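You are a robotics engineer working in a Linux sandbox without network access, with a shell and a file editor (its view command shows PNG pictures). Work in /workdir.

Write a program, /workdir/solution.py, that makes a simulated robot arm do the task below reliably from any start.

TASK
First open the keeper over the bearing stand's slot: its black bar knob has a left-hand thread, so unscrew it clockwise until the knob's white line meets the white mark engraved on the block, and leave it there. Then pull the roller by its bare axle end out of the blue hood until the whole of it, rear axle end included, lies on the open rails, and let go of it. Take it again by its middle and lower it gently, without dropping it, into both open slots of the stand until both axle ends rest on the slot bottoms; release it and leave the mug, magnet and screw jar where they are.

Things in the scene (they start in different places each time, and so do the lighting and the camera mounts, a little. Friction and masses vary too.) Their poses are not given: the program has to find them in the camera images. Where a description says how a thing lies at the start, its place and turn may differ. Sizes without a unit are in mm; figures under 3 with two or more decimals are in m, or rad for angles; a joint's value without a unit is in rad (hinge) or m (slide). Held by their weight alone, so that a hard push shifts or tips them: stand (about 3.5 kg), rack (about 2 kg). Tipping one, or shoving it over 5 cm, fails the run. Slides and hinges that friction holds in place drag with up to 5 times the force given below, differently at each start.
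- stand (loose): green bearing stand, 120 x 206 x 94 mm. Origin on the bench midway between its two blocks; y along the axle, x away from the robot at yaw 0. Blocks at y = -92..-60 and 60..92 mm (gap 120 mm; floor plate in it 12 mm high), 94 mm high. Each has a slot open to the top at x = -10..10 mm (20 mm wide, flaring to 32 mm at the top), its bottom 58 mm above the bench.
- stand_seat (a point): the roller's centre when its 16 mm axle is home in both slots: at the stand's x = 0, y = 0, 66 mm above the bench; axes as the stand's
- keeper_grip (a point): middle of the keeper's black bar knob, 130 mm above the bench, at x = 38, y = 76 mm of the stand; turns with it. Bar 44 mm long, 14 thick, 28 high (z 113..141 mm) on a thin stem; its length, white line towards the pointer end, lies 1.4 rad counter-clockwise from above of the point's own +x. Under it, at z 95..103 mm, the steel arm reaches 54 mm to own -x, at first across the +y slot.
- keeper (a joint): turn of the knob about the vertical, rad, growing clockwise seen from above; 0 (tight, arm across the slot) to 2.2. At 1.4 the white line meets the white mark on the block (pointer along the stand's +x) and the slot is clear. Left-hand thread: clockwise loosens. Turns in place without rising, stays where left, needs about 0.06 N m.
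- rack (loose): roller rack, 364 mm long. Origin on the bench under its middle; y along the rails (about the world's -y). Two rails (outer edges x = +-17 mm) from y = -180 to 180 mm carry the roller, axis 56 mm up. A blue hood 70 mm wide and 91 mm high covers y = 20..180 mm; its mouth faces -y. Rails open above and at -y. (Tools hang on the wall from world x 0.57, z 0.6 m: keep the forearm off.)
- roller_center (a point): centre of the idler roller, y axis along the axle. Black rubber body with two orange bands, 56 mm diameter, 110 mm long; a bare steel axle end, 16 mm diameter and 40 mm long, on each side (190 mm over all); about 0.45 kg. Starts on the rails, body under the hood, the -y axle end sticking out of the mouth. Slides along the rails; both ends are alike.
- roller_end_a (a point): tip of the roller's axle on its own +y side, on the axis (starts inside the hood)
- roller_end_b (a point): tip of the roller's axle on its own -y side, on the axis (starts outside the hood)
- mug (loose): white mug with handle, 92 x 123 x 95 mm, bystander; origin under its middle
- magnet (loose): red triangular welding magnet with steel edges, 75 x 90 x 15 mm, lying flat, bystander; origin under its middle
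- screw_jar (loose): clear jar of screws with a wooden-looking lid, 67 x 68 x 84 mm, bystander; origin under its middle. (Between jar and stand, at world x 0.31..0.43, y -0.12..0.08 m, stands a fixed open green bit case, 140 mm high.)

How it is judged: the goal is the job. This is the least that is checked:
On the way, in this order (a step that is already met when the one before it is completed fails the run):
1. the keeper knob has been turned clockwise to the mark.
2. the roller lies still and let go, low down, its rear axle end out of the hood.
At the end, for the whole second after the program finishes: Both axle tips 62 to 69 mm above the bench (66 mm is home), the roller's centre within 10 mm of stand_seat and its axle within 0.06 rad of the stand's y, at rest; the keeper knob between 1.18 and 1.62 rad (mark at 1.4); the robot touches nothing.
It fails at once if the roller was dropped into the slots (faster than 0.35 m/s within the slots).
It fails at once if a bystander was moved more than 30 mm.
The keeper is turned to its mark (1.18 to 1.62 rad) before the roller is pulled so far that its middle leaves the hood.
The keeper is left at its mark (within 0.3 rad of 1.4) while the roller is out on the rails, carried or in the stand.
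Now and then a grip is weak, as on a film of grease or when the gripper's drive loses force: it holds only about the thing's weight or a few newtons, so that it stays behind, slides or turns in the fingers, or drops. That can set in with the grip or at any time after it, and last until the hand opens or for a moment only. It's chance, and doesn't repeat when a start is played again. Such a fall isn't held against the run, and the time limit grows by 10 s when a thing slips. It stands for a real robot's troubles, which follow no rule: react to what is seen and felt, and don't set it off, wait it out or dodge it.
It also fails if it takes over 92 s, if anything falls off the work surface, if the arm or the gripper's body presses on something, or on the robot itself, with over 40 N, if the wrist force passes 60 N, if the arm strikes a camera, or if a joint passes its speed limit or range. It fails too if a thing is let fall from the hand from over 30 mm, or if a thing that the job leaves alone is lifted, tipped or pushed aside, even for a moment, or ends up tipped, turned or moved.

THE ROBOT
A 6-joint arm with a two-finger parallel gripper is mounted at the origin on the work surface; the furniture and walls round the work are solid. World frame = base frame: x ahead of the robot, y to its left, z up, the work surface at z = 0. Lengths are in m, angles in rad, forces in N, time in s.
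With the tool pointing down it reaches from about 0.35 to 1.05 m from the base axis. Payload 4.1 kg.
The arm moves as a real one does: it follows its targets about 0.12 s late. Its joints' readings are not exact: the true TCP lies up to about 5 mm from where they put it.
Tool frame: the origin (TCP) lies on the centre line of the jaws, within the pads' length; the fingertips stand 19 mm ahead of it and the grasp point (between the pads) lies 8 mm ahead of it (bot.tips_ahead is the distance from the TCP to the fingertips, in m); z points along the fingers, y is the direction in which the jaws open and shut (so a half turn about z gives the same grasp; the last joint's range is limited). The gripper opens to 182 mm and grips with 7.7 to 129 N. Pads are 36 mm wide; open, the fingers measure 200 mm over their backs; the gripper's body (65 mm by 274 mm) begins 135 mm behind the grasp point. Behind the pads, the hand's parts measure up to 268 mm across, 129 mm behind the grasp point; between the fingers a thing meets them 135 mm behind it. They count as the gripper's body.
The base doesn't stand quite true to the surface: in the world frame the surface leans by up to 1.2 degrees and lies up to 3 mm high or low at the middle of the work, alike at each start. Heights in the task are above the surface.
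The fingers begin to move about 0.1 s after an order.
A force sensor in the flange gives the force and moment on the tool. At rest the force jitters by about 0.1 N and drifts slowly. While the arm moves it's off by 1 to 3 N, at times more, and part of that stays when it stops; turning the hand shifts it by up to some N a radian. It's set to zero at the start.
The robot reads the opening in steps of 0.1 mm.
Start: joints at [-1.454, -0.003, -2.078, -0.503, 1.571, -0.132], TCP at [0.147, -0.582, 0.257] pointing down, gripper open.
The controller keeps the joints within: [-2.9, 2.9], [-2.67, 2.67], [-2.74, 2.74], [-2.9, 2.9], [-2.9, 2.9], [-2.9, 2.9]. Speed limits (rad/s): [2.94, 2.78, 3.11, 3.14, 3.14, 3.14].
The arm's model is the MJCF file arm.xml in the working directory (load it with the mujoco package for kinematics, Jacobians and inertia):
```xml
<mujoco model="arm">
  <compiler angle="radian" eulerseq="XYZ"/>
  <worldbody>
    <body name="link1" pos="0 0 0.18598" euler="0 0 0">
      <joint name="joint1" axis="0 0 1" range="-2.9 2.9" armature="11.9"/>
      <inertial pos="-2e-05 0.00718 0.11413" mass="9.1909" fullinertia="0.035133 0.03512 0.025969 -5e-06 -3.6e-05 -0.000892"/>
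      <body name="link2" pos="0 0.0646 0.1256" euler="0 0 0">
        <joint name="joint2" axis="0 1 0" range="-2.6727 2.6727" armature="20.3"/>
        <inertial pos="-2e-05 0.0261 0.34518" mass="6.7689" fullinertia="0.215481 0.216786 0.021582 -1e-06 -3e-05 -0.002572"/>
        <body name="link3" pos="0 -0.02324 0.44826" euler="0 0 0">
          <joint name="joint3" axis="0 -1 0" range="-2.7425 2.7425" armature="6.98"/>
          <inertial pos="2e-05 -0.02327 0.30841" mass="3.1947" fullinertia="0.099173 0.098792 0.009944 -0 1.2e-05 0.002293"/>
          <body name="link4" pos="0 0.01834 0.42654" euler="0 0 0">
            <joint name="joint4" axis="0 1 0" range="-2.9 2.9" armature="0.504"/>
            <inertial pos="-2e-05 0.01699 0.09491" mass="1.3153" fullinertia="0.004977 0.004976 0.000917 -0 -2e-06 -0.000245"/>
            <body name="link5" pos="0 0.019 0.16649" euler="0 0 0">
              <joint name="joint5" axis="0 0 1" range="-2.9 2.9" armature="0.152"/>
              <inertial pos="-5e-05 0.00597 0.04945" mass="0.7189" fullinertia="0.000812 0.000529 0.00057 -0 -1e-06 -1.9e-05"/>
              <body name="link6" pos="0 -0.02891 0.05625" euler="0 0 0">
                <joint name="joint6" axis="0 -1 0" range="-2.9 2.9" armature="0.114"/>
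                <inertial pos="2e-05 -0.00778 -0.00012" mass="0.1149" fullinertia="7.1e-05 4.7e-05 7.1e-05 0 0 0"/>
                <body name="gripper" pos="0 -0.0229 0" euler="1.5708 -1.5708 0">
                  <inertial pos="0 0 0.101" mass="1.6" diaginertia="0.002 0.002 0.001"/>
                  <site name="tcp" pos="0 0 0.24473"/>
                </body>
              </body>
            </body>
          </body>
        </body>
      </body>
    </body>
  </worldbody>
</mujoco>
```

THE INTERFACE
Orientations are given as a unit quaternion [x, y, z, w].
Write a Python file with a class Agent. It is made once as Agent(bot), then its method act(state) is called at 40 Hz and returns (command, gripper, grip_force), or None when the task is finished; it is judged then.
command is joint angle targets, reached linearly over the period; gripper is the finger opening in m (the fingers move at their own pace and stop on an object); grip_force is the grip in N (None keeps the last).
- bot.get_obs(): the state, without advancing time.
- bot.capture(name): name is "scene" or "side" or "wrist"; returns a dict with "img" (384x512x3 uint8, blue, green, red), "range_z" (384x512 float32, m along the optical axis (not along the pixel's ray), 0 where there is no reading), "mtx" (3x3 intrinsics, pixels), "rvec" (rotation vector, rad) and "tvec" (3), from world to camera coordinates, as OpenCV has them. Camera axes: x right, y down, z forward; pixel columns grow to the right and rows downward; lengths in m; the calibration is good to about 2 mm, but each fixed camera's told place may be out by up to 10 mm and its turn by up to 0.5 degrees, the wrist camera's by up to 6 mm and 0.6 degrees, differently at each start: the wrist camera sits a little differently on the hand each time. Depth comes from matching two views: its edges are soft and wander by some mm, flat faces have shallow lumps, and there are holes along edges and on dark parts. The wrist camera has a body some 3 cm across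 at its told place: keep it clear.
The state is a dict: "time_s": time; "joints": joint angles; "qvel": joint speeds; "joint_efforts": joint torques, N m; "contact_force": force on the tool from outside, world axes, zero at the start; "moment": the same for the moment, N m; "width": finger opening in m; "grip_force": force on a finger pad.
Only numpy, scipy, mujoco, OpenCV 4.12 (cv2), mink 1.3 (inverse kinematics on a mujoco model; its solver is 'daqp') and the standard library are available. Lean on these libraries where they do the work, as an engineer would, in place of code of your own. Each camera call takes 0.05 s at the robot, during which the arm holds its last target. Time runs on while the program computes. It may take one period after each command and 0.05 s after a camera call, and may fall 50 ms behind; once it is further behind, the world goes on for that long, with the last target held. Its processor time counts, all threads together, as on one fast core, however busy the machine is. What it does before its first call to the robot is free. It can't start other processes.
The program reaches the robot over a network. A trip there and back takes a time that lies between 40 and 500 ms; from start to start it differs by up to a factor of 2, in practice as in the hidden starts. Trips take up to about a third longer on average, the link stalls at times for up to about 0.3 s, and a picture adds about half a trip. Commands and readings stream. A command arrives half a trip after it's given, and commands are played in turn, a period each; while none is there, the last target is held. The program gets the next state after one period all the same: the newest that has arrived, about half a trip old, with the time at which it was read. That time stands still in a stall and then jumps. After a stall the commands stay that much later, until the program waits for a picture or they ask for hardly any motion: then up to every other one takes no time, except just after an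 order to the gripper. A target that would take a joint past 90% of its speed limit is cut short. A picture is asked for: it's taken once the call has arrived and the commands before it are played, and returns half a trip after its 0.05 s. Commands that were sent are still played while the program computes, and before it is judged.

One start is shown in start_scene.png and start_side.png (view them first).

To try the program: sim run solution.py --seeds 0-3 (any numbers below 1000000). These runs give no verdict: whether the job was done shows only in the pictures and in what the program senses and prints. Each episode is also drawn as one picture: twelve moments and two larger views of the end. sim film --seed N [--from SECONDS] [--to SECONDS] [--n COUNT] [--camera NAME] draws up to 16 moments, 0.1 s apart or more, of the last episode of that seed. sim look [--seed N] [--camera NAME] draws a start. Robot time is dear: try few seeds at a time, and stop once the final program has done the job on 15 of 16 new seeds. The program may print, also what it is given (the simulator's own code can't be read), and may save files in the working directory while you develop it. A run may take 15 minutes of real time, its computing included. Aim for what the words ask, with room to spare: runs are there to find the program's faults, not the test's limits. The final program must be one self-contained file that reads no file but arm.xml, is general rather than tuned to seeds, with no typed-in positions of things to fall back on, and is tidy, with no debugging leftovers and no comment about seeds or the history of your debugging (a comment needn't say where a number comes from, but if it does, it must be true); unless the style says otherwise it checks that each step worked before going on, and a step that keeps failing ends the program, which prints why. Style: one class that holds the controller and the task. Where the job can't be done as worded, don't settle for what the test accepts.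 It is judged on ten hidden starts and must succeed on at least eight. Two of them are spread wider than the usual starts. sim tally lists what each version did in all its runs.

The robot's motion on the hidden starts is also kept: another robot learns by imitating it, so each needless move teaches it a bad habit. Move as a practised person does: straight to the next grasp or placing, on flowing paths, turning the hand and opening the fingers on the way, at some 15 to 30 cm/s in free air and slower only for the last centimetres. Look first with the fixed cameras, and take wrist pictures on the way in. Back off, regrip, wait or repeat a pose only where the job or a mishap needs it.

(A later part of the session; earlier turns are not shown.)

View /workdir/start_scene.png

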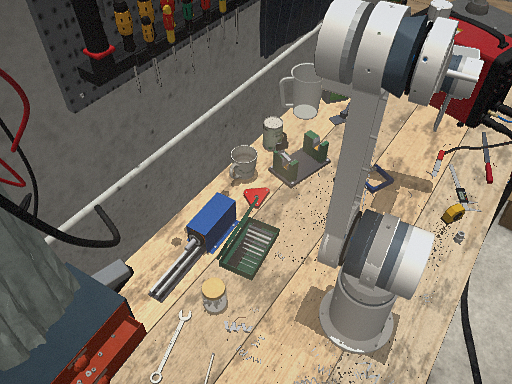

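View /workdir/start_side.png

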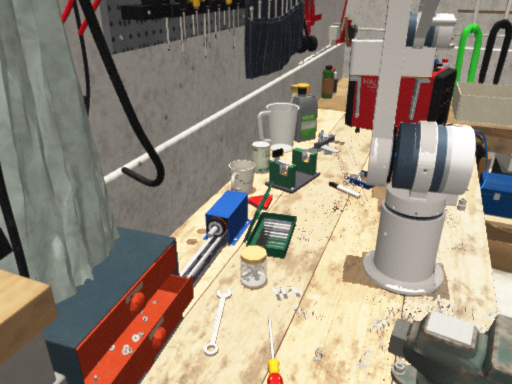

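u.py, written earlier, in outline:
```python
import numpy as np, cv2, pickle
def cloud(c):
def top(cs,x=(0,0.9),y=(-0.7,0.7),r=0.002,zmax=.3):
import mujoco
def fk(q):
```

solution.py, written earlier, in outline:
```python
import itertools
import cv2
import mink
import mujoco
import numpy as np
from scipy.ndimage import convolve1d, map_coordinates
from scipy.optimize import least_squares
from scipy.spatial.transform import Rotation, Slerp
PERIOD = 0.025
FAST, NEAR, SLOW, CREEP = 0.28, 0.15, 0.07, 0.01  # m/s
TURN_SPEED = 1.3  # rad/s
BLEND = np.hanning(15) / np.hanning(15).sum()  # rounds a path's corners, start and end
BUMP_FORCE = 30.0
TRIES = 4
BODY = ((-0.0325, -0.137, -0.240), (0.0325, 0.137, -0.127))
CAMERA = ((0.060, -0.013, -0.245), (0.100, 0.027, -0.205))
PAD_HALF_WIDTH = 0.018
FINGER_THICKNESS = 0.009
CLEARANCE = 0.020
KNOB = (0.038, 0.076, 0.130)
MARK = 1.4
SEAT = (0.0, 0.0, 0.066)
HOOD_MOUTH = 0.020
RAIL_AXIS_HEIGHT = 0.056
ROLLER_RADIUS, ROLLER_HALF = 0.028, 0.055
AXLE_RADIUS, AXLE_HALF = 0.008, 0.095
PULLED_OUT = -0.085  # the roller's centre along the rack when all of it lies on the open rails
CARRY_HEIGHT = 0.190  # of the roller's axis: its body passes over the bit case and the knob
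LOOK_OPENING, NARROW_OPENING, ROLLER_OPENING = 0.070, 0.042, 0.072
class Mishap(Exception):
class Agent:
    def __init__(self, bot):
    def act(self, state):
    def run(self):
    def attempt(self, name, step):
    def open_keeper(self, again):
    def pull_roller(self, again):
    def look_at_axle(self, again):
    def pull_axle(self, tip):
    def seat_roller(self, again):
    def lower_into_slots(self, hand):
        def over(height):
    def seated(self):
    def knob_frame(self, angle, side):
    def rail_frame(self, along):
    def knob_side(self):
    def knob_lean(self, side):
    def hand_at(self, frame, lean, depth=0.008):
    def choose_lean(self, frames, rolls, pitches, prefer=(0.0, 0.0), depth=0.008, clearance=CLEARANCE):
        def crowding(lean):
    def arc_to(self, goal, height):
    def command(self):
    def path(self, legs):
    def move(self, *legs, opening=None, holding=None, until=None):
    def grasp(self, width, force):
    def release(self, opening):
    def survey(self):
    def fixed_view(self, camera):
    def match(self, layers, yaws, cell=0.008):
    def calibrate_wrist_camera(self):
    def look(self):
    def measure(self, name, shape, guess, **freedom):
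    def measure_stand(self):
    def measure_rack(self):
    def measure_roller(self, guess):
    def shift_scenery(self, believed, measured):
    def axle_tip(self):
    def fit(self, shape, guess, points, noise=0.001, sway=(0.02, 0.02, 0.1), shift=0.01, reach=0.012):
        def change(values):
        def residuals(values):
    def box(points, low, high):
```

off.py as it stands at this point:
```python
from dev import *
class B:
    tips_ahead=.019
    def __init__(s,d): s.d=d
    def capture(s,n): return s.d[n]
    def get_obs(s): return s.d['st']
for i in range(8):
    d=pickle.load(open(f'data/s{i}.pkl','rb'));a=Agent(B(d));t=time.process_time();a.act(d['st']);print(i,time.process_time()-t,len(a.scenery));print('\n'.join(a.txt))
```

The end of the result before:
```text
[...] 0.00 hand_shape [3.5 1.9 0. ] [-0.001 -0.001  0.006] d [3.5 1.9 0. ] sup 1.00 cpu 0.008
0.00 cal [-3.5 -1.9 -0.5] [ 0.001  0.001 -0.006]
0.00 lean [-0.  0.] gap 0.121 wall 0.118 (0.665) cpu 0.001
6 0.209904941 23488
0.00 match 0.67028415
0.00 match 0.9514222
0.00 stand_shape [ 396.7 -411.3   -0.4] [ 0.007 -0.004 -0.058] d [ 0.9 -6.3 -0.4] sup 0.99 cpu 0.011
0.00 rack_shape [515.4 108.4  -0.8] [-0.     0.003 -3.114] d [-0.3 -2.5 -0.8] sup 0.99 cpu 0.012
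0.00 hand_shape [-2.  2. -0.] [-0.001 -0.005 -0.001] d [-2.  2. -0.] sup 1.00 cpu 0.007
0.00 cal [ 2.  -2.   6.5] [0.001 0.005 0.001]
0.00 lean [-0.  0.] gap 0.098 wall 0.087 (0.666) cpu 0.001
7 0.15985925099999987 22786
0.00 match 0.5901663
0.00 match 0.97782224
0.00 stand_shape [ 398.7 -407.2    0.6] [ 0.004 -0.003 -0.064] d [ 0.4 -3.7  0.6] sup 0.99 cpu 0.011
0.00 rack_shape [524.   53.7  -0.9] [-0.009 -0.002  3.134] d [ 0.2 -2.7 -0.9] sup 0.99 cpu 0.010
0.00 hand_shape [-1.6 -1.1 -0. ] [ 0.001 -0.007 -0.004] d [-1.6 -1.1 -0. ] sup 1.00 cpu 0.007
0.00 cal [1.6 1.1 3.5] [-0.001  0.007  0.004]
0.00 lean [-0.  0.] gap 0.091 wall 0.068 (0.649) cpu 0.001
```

```bash
cd /workdir; cat > off2.py <<'E'
exec(open('off.py').read().split('for i in')[0])
for i in range(8):
    d=pickle.load(open(f'data/s{i}.pkl','rb'));a=Agent(B(d));a.act(d['st']);c=d['wrist'];q=a.world(a.mount,a.unproject(c,a.smooth(c,.01)))
    k=(abs(q[:,0])<.012)&(abs(q[:,2]+.06)<.012)&(abs(abs(q[:,1])-.0927)<.0006)
    w=a.world(a.target,q);b=(abs(w[:,2])<.015)&(np.hypot(*(w[:,:2]-a.target[:2,3]).T)<.1)
    print((a.mount@np.linalg.inv(a.told_mount))[2,3].round(4),'ledge',np.percentile(q[k,2],[25,50,75]),'bench',np.median(w[b,2]).round(4))
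E
python off2.py; sim run dev.py --seeds 0
```

```text
0.0037 ledge [-0.0615 -0.0574 -0.0568] bench 0.0026
0.0028 ledge [-0.0674 -0.0617 -0.0577] bench 0.0034
0.0007 ledge [-0.0659 -0.0603 -0.0577] bench 0.004
0.0047 ledge [-0.0571 -0.0565 -0.0559] bench 0.0011
-0.0025 ledge [-0.0587 -0.0573 -0.0566] bench 0.0027
-0.0005 ledge [-0.0611 -0.058  -0.0573] bench 0.0033
0.0065 ledge [-0.057  -0.0563 -0.0558] bench 0.0007
0.0035 ledge [-0.0621 -0.0585 -0.0575] bench 0.004
seed 0: ran (21.87 s, 0.23 s of it while the program computed)
  peaks (forces smoothed over 0.04 s; joint_speed as a share of its limit): {'wrist_N': 25.5, 'joint_speed': 0.43}
  printed:
    Try 1 to pull the roller out: the rear axle end is not clear of the hood.
    Done: the roller is seated and the keeper is at its mark.
    /workdir/data/r2651_3221.pkl
    0.00 match 0.70947367
    0.00 match 0.9661556
    0.00 stand_shape [ 432.8 -440.7    0.1] [ 0.019  0.009 -0.291] d [1.5 0.1 0.1] sup 0.98 cpu 0.016
    0.00 rack_shape [516.1  86.4  -0.5] [-0.    -0.003  3.139] d [ 4.1 -2.8 -0.5] sup 0.98 cpu 0.008
    0.00 hand_shape [-4.6  1.5 -0. ] [ 0.008 -0.004 -0.002] d [-4.6  1.5 -0. ] sup 1.00 cpu 0.012
    0.00 cal [ 4.6 -1.5  3.5] [-0.008  0.004  0.002]
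    0.00 lean [-0.  0.] gap 0.022 wall 0.025 (0.654) cpu 0.000
    2.25 stand_shape [ 441.2 -440.6   -0.5] [-0.01   0.008 -0.3  ] d [ 8.   2.5 -0.6] sup 0.97 cpu 0.012
    2.25 keeper 0.22
    2.25 lean [-0.  0.] gap 0.029 wall 0.033 (0.663) cpu 0.000
    4.97 stand_shape [ 441.9 -439.7   -0.8] [-0.006  0.009 -0.317] d [ 0.5  1.1 -0.2] sup 0.98 cpu 0.008
    4.97 keeper 1.34
    4.97 lean [0.15 0.  ] gap 0.100 wall 0.022 (0.664) cpu 0.004
    7.53 rack_shape [521.3  97.4  -2.6] [ 0.003 -0.012  3.123] d [  3.9 -10.   -1.2] sup 0.97 cpu 0.020
    7.53 tip -0.0122
    7.53 lean [0.15 0.05] gap 0.029 wall 0.020 (0.660) cpu 0.004
    7.53 lean [0.3  0.45] gap 0.023 wall 0.035 (0.660) cpu 0.020
    10.60 lean [0.2 0. ] gap 0.025 wall 0.025 (0.660) cpu 0.006
    11.65 roller_shape [522.7 173.9  52.7] [ 0.002 -0.013 -3.141] d [ 0.8  8.6 -0.5] sup 0.96 cpu 0.008
    11.65 lean [0.2 0. ] gap 0.042 wall 0.026 (0.660) cpu 0.004
    12.63 rack_shape [522.   86.8  -2.5] [ 0.003 -0.017  3.122] d [-0.9 10.6  0. ] sup 0.96 cpu 0.012
    12.63 tip -0.1792
    13.19 lean [0.2 0. ] gap 0.025 wall 0.024 (0.660) cpu 0.007
    14.06 roller_shape [522.8 174.   52.7] [ 0.003 -0.017  3.141] d [ 1.8 -2.  -0.5] sup 0.96 cpu 0.008
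    14.36 lean [ 0.     -0.0039] gap 0.063 wall 0.075 (0.660) cpu 0.000
    17.65 roller_shape [ 448.5 -427.2  188.3] [ 0.006 -0.208  2.843] d [-1.7 -1.  -0.1] sup 1.00 cpu 0.008
    17.65 stand_shape [ 441.7 -442.    -0.7] [-0.01   0.006 -0.311] d [ 0.6 -2.2  0.1] sup 0.98 cpu 0.008
    17.65 keeper 1.34
    20.55 stand_shape [ 442.9 -441.8   -0.8] [-0.011  0.008 -0.317] d [ 1.1  0.5 -0.1] sup 0.88 cpu 0.012
    20.55 keeper 1.34
    20.55 roller_shape [ 441.8 -440.7   64.9] [-0.01   0.008 -0.319] d [-1.9 -0.  -0.3] sup 0.74 cpu 0.008
    final keeper 1.34 [-1.9 -0.  65.7] [ 0.001  0.    -0.002] stand [ 442.9 -441.8   -0.8] [-0.011  0.008 -0.317] rack [523.   84.7  -2.6] [ 0.003 -0.017  3.122]
seed 0 drawn, picture: /workdir/pics/film_12_0.png
1 run
```

```bash
cd /workdir; cat > ov.py <<'E'
import sys,itertools
from u import *
from solution import Agent
def edges(lo,hi):
    c=list(itertools.product(*zip(lo,hi)));return [(a,b) for a,b in itertools.combinations(c,2) if sum(x!=y for x,y in zip(a,b))==1]
def ring(r,y):
    p=[(r*np.cos(t),y,r*np.sin(t)) for t in np.linspace(0,6.283,25)];return list(zip(p,p[1:]))
M=dict(stand_shape=sum([edges((x0,y0,.094),(x1,y0+.032,.094)) for x0,x1 in((-.032,-.016),(.016,.062)) for y0 in(-.092,.06)],[])+edges((-.045,-.103,.012),(.075,.103,.012))+edges((.038,.076,.14),(.038,.076,.142)),
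 rack_shape=edges((-.035,.02,.091),(.035,.18,.091))+edges((-.012,-.18,.03),(.012,.02,.03)),roller_shape=sum([ring(r,s*y) for r,y in((.028,.055),(.008,.095)) for s in(1,-1)],[]),hand_shape=[])
ims=[]
for f in sys.argv[1:]:
  shots,log,txt,mount,told=pickle.load(open(f,'rb'))
  for c in shots[2:]:
    V=np.eye(4);V[:3,:3]=cv2.Rodrigues(np.array(c['rvec']))[0];V[:3,3]=c['tvec']
    if c['name']=='wrist': V=np.linalg.inv(mount)@told@V
    F=1.4;im=cv2.resize(c['img'],None,fx=F,fy=F,interpolation=cv2.INTER_CUBIC)
    for n,T,g in c['fits']:
        for e in M.get(n,[]):
            p=Agent.world(V@T,np.array(e))@np.array(c['mtx']).T;p=(((p[:,:2]/p[:,2:]+.5)*F-.5)*16).astype(int);cv2.line(im,tuple(p[0]),tuple(p[1]),(255,0,255),1,cv2.LINE_AA,4)
    cv2.putText(im,'%.1f'%c['t'],(5,525),0,.7,(255,255,255));ims.append(im)
while len(ims)%3: ims.append(ims[0]*0)
cv2.imwrite('o1.png',np.vstack([np.hstack(ims[i:i+3]) for i in range(0,len(ims),3)]))
E
cat > lg.py <<'E'
import sys
from u import *
shots,log,txt,*_=pickle.load(open(sys.argv[1],'rb'));a,b,n=map(float,sys.argv[2:5])
if n==0: print('\n'.join(t for t in txt if a<=float(t.split()[0])<=b));exit()
for r in log[(log[:,0]>a)&(log[:,0]<b)][::int(n)]: print('%.2f'%r[0],r[1:4].round(1),r[4:7].round(2),'w%.1f g%.0f'%(r[7]*1e3,r[8]),(r[9:12]*1e3).round(1),(fk(r[12:18])[0]*1e3).round(1))
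E
python ov.py data/r2651_3221.pkl; for r in "2.9 5 3" "8.3 10.8 3" "14 15 3" "17.6 20.6 3"; do python lg.py data/r2651_3221.pkl $r; echo; done
```

View /workdir/o1.png

View /workdir/pics/film_12_0.png

```text
2.91 [ 4.6 -3.3 -0.8] [-0.07 -0.18  0.01] w42.0 g0 [ 501.3 -378.2  136.7] [ 506.7 -380.9  155.6]
2.98 [ 4.  -3.4 -0.7] [-0.09 -0.16  0.02] w42.0 g0 [ 501.3 -378.2  136.5] [ 506.  -380.5  146.4]
3.05 [ 4.1 -3.3 -0.9] [-0.08 -0.17  0.02] w42.0 g0 [ 501.3 -378.2  136.5] [ 504.6 -380.1  141. ]
3.12 [ 4.1 -2.7 -1.2] [-0.08 -0.15  0.02] w42.0 g0 [ 501.3 -378.2  136.5] [ 503.4 -379.5  138.5]
3.21 [ 3.9 -3.2 -0.3] [-0.08 -0.15  0.01] w35.1 g0 [ 501.3 -378.2  136.5] [ 503.  -379.3  138.1]
3.27 [ 4.  -2.9 -0. ] [-0.08 -0.15  0.02] w20.8 g0 [ 501.3 -378.2  136.5] [ 502.6 -379.1  137.8]
3.35 [ 3.8 -2.1 -1. ] [0.29 0.17 0.04] w13.9 g30 [ 501.3 -378.2  136.5] [ 502.6 -379.1  137.8]
3.43 [ 2.9 -3.4 -0.3] [-0.12  0.14  0.02] w13.9 g30 [ 501.3 -378.2  136.5] [ 502.6 -379.1  137.7]
3.51 [ 7.2 -7.2  4.4] [-1.23 -1.07  0.07] w13.9 g30 [ 501.3 -378.2  136.5] [ 502.6 -379.   137.7]
3.58 [ 7.8 -5.4  5.8] [-0.65 -1.25  0.17] w13.9 g30 [ 501.3 -378.2  136.5] [ 502.5 -379.1  137.7]
3.65 [ 6.5 -4.5  7.1] [-0.37 -0.93  0.17] w13.9 g30 [ 501.3 -378.2  136.5] [ 502.5 -379.   137.7]
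3.73 [ 3.4 -1.4 10.6] [0.59 0.12 0.17] w13.9 g30 [ 501.3 -378.2  136.5] [ 502.5 -379.   137.7]
3.81 [-0.4  1.9 14.3] [1.76 1.38 0.16] w13.9 g30 [ 501.3 -378.2  136.5] [ 502.5 -379.   137.6]
3.88 [-0.3  2.7 15.1] [2.04 1.42 0.16] w13.9 g30 [ 501.3 -378.2  136.5] [ 502.5 -379.   137.6]
3.96 [ 1.   1.9 13.7] [1.81 0.86 0.16] w13.9 g30 [ 501.3 -378.2  136.5] [ 502.5 -379.   137.6]
4.03 [ 1.1  2.2 14.8] [2.06 0.74 0.16] w13.9 g30 [ 501.3 -378.2  136.5] [ 502.5 -378.9  137.6]
4.11 [ 2.2  2.4 15.2] [2.42 0.78 0.17] w13.9 g30 [ 501.3 -378.2  136.5] [ 502.5 -378.9  137.6]
4.18 [ 2.2  2.4 15.1] [2.79 0.68 0.17] w13.9 g30 [ 501.3 -378.2  136.5] [ 502.5 -378.9  137.6]
4.25 [ 3.3  2.5 15.6] [2.9  0.36 0.18] w13.9 g30 [ 501.3 -378.2  136.5] [ 502.6 -378.9  137.6]
4.33 [ 3.8  3.  14. ] [ 2.88 -0.09  0.18] w13.9 g30 [ 501.3 -378.2  136.5] [ 502.6 -378.8  137.6]
4.41 [ 4.3  4.2 14. ] [ 3.15 -0.34  0.18] w13.9 g30 [ 501.3 -378.2  136.5] [ 502.6 -378.8  137.6]
4.47 [ 7.1  2.3 12.2] [ 2.79 -0.85  0.19] w13.9 g30 [ 501.3 -378.2  136.5] [ 502.6 -378.8  137.7]
4.56 [ 8.1  0.5 10.9] [ 2.35 -1.22  0.18] w13.9 g30 [ 501.3 -378.2  136.5] [ 502.6 -378.8  137.7]
4.63 [ 7.4  1.3 12.1] [ 2.78 -1.13  0.19] w13.9 g30 [ 501.3 -378.2  136.5] [ 502.7 -378.8  137.7]
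4.70 [ 6.9  1.5 12.5] [ 2.92 -1.13  0.18] w13.9 g30 [ 501.3 -378.2  136.5] [ 502.7 -378.8  137.6]
4.78 [ 3.4 -8.3  0.6] [-0.21 -0.19  0.08] w19.3 g0 [ 501.3 -378.2  136.5] [ 502.1 -379.   137.4]
4.86 [ 2.8 -8.8 -1. ] [-0.24 -0.12  0.08] w35.6 g0 [ 501.3 -378.2  136.5] [ 501.5 -378.4  136.7]

8.32 [ 1.5 -1.9  1.1] [-0.09  0.16 -0.  ] w42.0 g0 [521.  104.9  61.9] [518.  107.5  75. ]
8.40 [ 1.  -0.4 -0. ] [-0.08  0.21 -0.  ] w42.0 g0 [521.  104.9  61.7] [517.3 107.5  65.1]
8.47 [ 1.  -0.5 -0.7] [-0.08  0.21 -0.  ] w42.0 g0 [521.  104.9  61.7] [516.7 107.6  59.8]
8.55 [ 1.2  0.  -0.2] [-0.04  0.21  0.  ] w42.0 g0 [521.  104.9  61.7] [517.2 107.8  59.2]
8.62 [ 1.3 -0.8  0.4] [-0.07  0.17 -0.01] w36.6 g0 [521.  104.9  61.7] [517.9 107.4  59.8]
8.70 [6.2 0.9 7.4] [ 0.3  -1.37  0.07] w18.9 g3 [521.  104.9  61.7] [518.6 106.5  60.3]
8.78 [5.9 1.9 6.2] [ 0.56 -1.13  0.19] w15.7 g25 [521.  104.9  61.7] [519.2 106.   60.7]
8.85 [5.3 2.6 6.3] [ 0.65 -1.14  0.21] w15.6 g25 [521.  106.   61.7] [519.2 105.9  60.7]
8.92 [5.2 2.2 6.4] [ 0.58 -1.15  0.19] w15.6 g25 [521.1 110.9  61.7] [519.2 105.9  60.7]
9.00 [ 2.  -2.2  0.1] [-0.48 -0.03 -0.01] w15.6 g25 [521.2 120.   61.8] [519.4 106.   60.9]
9.07 [ 0.2 -1.6 -1.9] [-0.24  0.37 -0.02] w15.5 g25 [521.3 131.1  61.8] [521.1 108.7  62.7]
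9.15 [ 0.6 -1.1 -1.3] [-0.35  0.67 -0.19] w15.5 g25 [521.4 142.4  61.9] [524.6 114.2  65.3]
9.22 [-1.2 -3.4 -2.1] [-0.96  0.88 -0.35] w15.5 g25 [521.4 153.6  62. ] [526.7 121.5  65.8]
9.29 [ 0.5 -2.1  0.4] [-0.8   0.64 -0.24] w15.5 g25 [521.5 164.9  62.1] [527.3 130.8  65.9]
9.38 [-0.8 -1.7  0.9] [-0.77  0.78 -0.24] w15.5 g25 [521.6 176.1  62.1] [527.3 143.2  65.6]
9.45 [-0.5 -1.5  1.7] [-0.82  0.78 -0.23] w15.5 g25 [521.7 187.4  62.2] [527.3 154.5  65.6]
9.45 [-0.5 -1.5  1.7] [-0.82  0.78 -0.23] w15.5 g25 [521.8 198.6  62.3] [527.3 154.5  65.6]
9.60 [ 0.3 -2.   1.7] [-0.89  0.78 -0.19] w15.5 g25 [521.9 209.9  62.3] [526.8 174.5  64.3]
9.68 [-0.4 -3.4  2. ] [-1.06  0.87 -0.25] w15.5 g25 [522.  221.1  62.4] [526.7 181.9  64.6]
9.75 [-0.7 -2.5  1.8] [-0.99  0.78 -0.21] w15.5 g25 [522.1 232.4  62.5] [527.5 192.1  65.9]
9.82 [ 0.3 -1.5  1.8] [-1.    0.72 -0.18] w15.5 g25 [522.2 243.6  62.6] [527.5 203.1  66. ]
9.89 [-1.8 -1.9  1.7] [-1.08  0.75 -0.18] w15.5 g25 [522.3 254.6  62.6] [526.9 213.   65.4]
9.97 [-2.3 -1.3  1.1] [-1.11  0.77 -0.19] w15.5 g25 [522.4 263.5  62.7] [525.6 224.1  64.6]
10.05 [ 0.1 -0.2  2.2] [-1.14  0.53 -0.1 ] w15.5 g25 [522.4 268.   62.7] [523.5 236.3  63.5]
10.12 [ 1.1 -0.6  1.9] [-1.18  0.33 -0.03] w15.5 g25 [522.4 268.9  62.7] [521.7 246.8  62.4]
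10.20 [-1.7 -2.   6.7] [-0.98  0.47  0.04] w15.5 g25 [522.4 269.   62.7] [521.2 255.6  61.5]
10.28 [-3.2 -3.6 10.2] [-0.79  0.63  0.11] w15.5 g25 [522.4 269.   62.7] [521.1 261.3  61.1]
10.34 [-2.7 -3.2  9.1] [-0.88  0.73  0.11] w15.5 g25 [522.4 269.   62.7] [521.2 263.6  61.1]
10.43 [ 0.9 -0.9  2.8] [-0.75  0.39 -0.01] w25.5 g0 [522.4 269.   62.7] [521.2 264.5  61.4]
10.50 [ 0.7 -0.7  3. ] [-0.74  0.41 -0.01] w42.5 g0 [522.4 269.   62.7] [521.7 265.4  61.9]
10.57 [ 0.6 -1.   2.7] [-0.75  0.4  -0.02] w58.8 g0 [522.4 269.   62.7] [522.  266.3  62.3]
10.65 [ 1.  -0.9  3. ] [-0.74  0.4  -0.01] w69.7 g0 [522.4 268.5  62.7] [522.3 267.4  62.7]
10.72 [ 0.8 -0.9  3.2] [-0.75  0.39 -0.01] w71.5 g0 [522.5 265.1  62.3] [522.4 268.   62.8]

14.08 [1.2 0.3 0.5] [0.04 0.29 0.01] w72.0 g0 [524.6 172.   53.2] [523.8 171.3  54. ]
14.16 [1.3 0.1 0.5] [ 0.02  0.28 -0.  ] w72.0 g0 [524.6 172.   53.2] [524.1 171.   53.9]
14.23 [ 1.  -0.2  0.5] [ 0.01  0.31 -0.01] w69.1 g0 [524.6 172.   53.2] [524.3 170.9  53.9]
14.31 [ 1.  -1.7  3.1] [-0.31  0.51 -0.34] w55.6 g43 [524.6 172.   53.2] [524.4 171.1  53.8]
14.38 [ 0.2 -0.7 -2.6] [-0.06  0.64 -0.  ] w55.5 g40 [524.6 172.   53.3] [524.5 171.3  53.9]
14.46 [-2.5 -1.6  2.5] [-0.25  1.2  -0.04] w55.5 g40 [524.6 172.   55.4] [524.6 171.6  53.9]
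14.53 [-5.  -2.4 12.4] [-0.47  1.31 -0.15] w55.5 g40 [524.6 172.   61.8] [524.7 171.6  53.8]
14.60 [-1.5 -1.4 18.1] [-0.24  0.09 -0.1 ] w55.5 g40 [524.6 172.   72. ] [524.8 171.6  53.8]
14.68 [ 0.7 -0.2 -7.3] [-0.03  0.64 -0.02] w55.5 g40 [524.6 172.   83.2] [522.  171.1  54.1]
14.76 [ 1.  -0.3 -5.8] [ 0.02  0.52 -0.01] w55.5 g40 [524.6 172.   94.4] [521.  170.9  60.8]
14.82 [-0.4 -0.2 -5. ] [-0.01  0.58  0.  ] w55.5 g40 [524.6 172.  105.7] [520.8 170.9  70.4]
14.90 [ 0.4 -0.9 -5. ] [ 0.01  0.46 -0.  ] w55.5 g40 [524.5 171.5 117.2] [521.4 171.   82.6]
14.97 [ 0.7  0.2 -4.3] [ 0.02  0.44 -0.  ] w55.5 g40 [524.1 167.9 130.2] [522.  171.1  94.8]

17.68 [ 1.6 -1.6 -4.9] [-0.16 -0.08  0.01] w55.5 g40 [ 442.6 -439.5  189.1] [ 445.5 -435.5  188.4]
17.76 [ 1.9 -0.8 -4.6] [-0.03 -0.09  0.  ] w55.5 g40 [ 442.6 -439.7  187. ] [ 444.4 -436.5  188.3]
17.83 [ 2.3 -0.4 -4.6] [-0.03 -0.11  0.02] w55.5 g40 [ 442.5 -440.4  180.6] [ 443.8 -437.1  188.3]
17.90 [ 2.6 -0.5 -3.2] [-0.07 -0.13  0.01] w55.5 g40 [ 442.5 -441.6  170.6] [ 443.3 -437.6  188.1]
17.98 [ 1.   0.3 -3.3] [ 0.09 -0.03 -0.01] w55.5 g40 [ 442.4 -442.8  159.4] [ 444.4 -440.4  186.3]
18.06 [ 3.5 -1.4 -1.7] [-0.07 -0.34  0.01] w55.5 g40 [ 442.3 -443.6  148.2] [ 446.4 -444.4  181. ]
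18.13 [ 1.5 -1.6 -4.3] [-0.06 -0.11  0.01] w55.5 g40 [ 442.2 -444.   137.1] [ 445.8 -445.9  169.7]
18.21 [ 1.3 -1.9 -5.4] [-0.02 -0.07  0.  ] w55.5 g40 [ 442.1 -444.1  126.8] [ 445.  -446.1  157. ]
18.28 [ 3.4 -1.6 -4.9] [-0.03 -0.12  0.01] w55.5 g40 [ 442.1 -444.1  118.7] [ 444.7 -446.3  144.9]
18.35 [ 2.8 -1.5 -4.3] [-0.03 -0.11 -0.  ] w55.5 g40 [ 442.  -444.2  112.7] [ 444.4 -446.4  135.1]
18.43 [ 1.8 -1.2 -4.6] [-0.03 -0.12  0.01] w55.5 g40 [ 442.  -444.2  107.4] [ 444.1 -446.2  124.4]
18.51 [ 2.3 -1.2 -4.9] [-0.06 -0.13 -0.01] w55.5 g40 [ 441.9 -444.2  102.2] [ 443.8 -446.   117. ]
18.58 [ 2.2 -0.9 -4.3] [-0.02 -0.11 -0.  ] w55.5 g40 [ 441.9 -444.3   96.9] [ 443.4 -445.7  110.9]
18.66 [ 2.6 -1.  -5. ] [-0.01 -0.1   0.  ] w55.5 g40 [ 441.8 -444.3   91.7] [ 443.  -445.4  105.5]
18.73 [ 2.2 -1.1 -4.2] [-0.02 -0.09  0.  ] w55.5 g40 [ 441.8 -444.3   86.4] [ 442.7 -445.1  100.1]
18.80 [ 2.4 -0.4 -4.1] [-0.03 -0.1   0.  ] w55.5 g40 [ 441.7 -444.4   81.2] [ 442.4 -445.    95.1]
18.88 [ 3.1 -1.  -4.3] [-0.04 -0.13  0.01] w55.5 g40 [ 441.7 -444.4   76. ] [ 442.2 -444.8   88.9]
18.95 [ 2.8 -0.9 -4.9] [-0.03 -0.13  0.  ] w55.5 g40 [ 441.6 -444.4   71.6] [ 442.  -444.7   83.9]
19.03 [ 2.3 -1.3 -4.4] [-0.04 -0.13  0.  ] w55.5 g40 [ 441.6 -444.5   68.9] [ 441.8 -444.6   77.9]
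19.11 [ 2.3 -1.4 -4.6] [-0.03 -0.13 -0.01] w55.5 g40 [ 441.6 -444.5   67.7] [ 441.6 -444.4   72.9]
19.18 [ 1.7 -1.1 -4.8] [-0.02 -0.1   0.  ] w55.5 g40 [ 441.6 -444.5   66.9] [ 441.3 -444.1   69.1]
19.26 [ 2.  -0.8 -5.1] [-0.01 -0.1   0.01] w55.5 g40 [ 441.6 -444.5   66.2] [ 441.2 -444.    67.2]
19.32 [ 2.4 -1.  -4.9] [-0.03 -0.12  0.  ] w55.5 g40 [ 441.6 -444.5   65.4] [ 441.4 -444.3   66.8]
19.41 [ 2.2 -1.2 -4.6] [-0.03 -0.11 -0.  ] w55.5 g40 [ 441.6 -444.5   64.7] [ 441.7 -444.7   66.7]
19.48 [ 2.2 -1.1 -4.7] [-0.02 -0.11  0.01] w55.5 g40 [ 441.6 -444.5   63.9] [ 441.8 -444.8   66.3]
19.56 [ 2.9 -1.1 -4.2] [-0.02 -0.13  0.02] w55.5 g40 [ 441.6 -444.5   63.2] [ 441.8 -444.8   65.5]
19.63 [-3.3  9.1 17.4] [ 2.54  1.61 -0.31] w55.5 g40 [ 441.6 -444.5   63.2] [ 442.1 -445.1   65.2]
19.71 [-4.7 11.5 23.3] [ 3.3   1.94 -0.37] w55.5 g40 [ 441.6 -444.5   63.2] [ 442.4 -445.4   65.2]
19.78 [ 4.1 -1.   1.2] [-0.04 -0.26  0.02] w62.4 g0 [ 441.6 -444.5   63.2] [ 442.3 -445.4   64.8]
19.86 [ 2.3 -1.  -0.5] [ 0.03 -0.09  0.01] w70.0 g0 [ 441.6 -444.5   64.1] [ 442.2 -445.2   64.2]
19.93 [ 2.6 -1.1 -0. ] [-0.01 -0.12 -0.01] w71.5 g0 [ 441.6 -444.4   70.4] [ 442.1 -445.2   63.9]
20.01 [ 2.5 -1.1 -0. ] [-0.   -0.12 -0.  ] w71.9 g0 [ 441.8 -444.3   85.1] [ 442.1 -445.2   63.9]
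20.08 [ 2.9 -1.4 -3. ] [-0.04 -0.16  0.02] w72.0 g0 [ 442.  -444.1  105.2] [ 441.  -443.8   64.8]
20.16 [ 2.9 -2.8 -2.4] [-0.06 -0.17  0.01] w72.0 g0 [ 442.3 -443.9  125.3] [ 438.2 -440.2   71.3]
20.23 [ 0.7 -0.6 -3.2] [ 0.08 -0.06  0.  ] w72.0 g0 [ 442.4 -443.8  140.4] [ 436.2 -437.6   85.9]
20.31 [ 2.8 -0.1 -1. ] [-0.01 -0.12  0.01] w72.0 g0 [ 442.5 -443.7  147.1] [ 436.8 -438.3  106.8]
20.38 [ 3.2 -1.4  1.8] [-0.05 -0.13  0.01] w72.0 g0 [ 442.5 -443.7  148.1] [ 438.5 -440.6  127. ]
```

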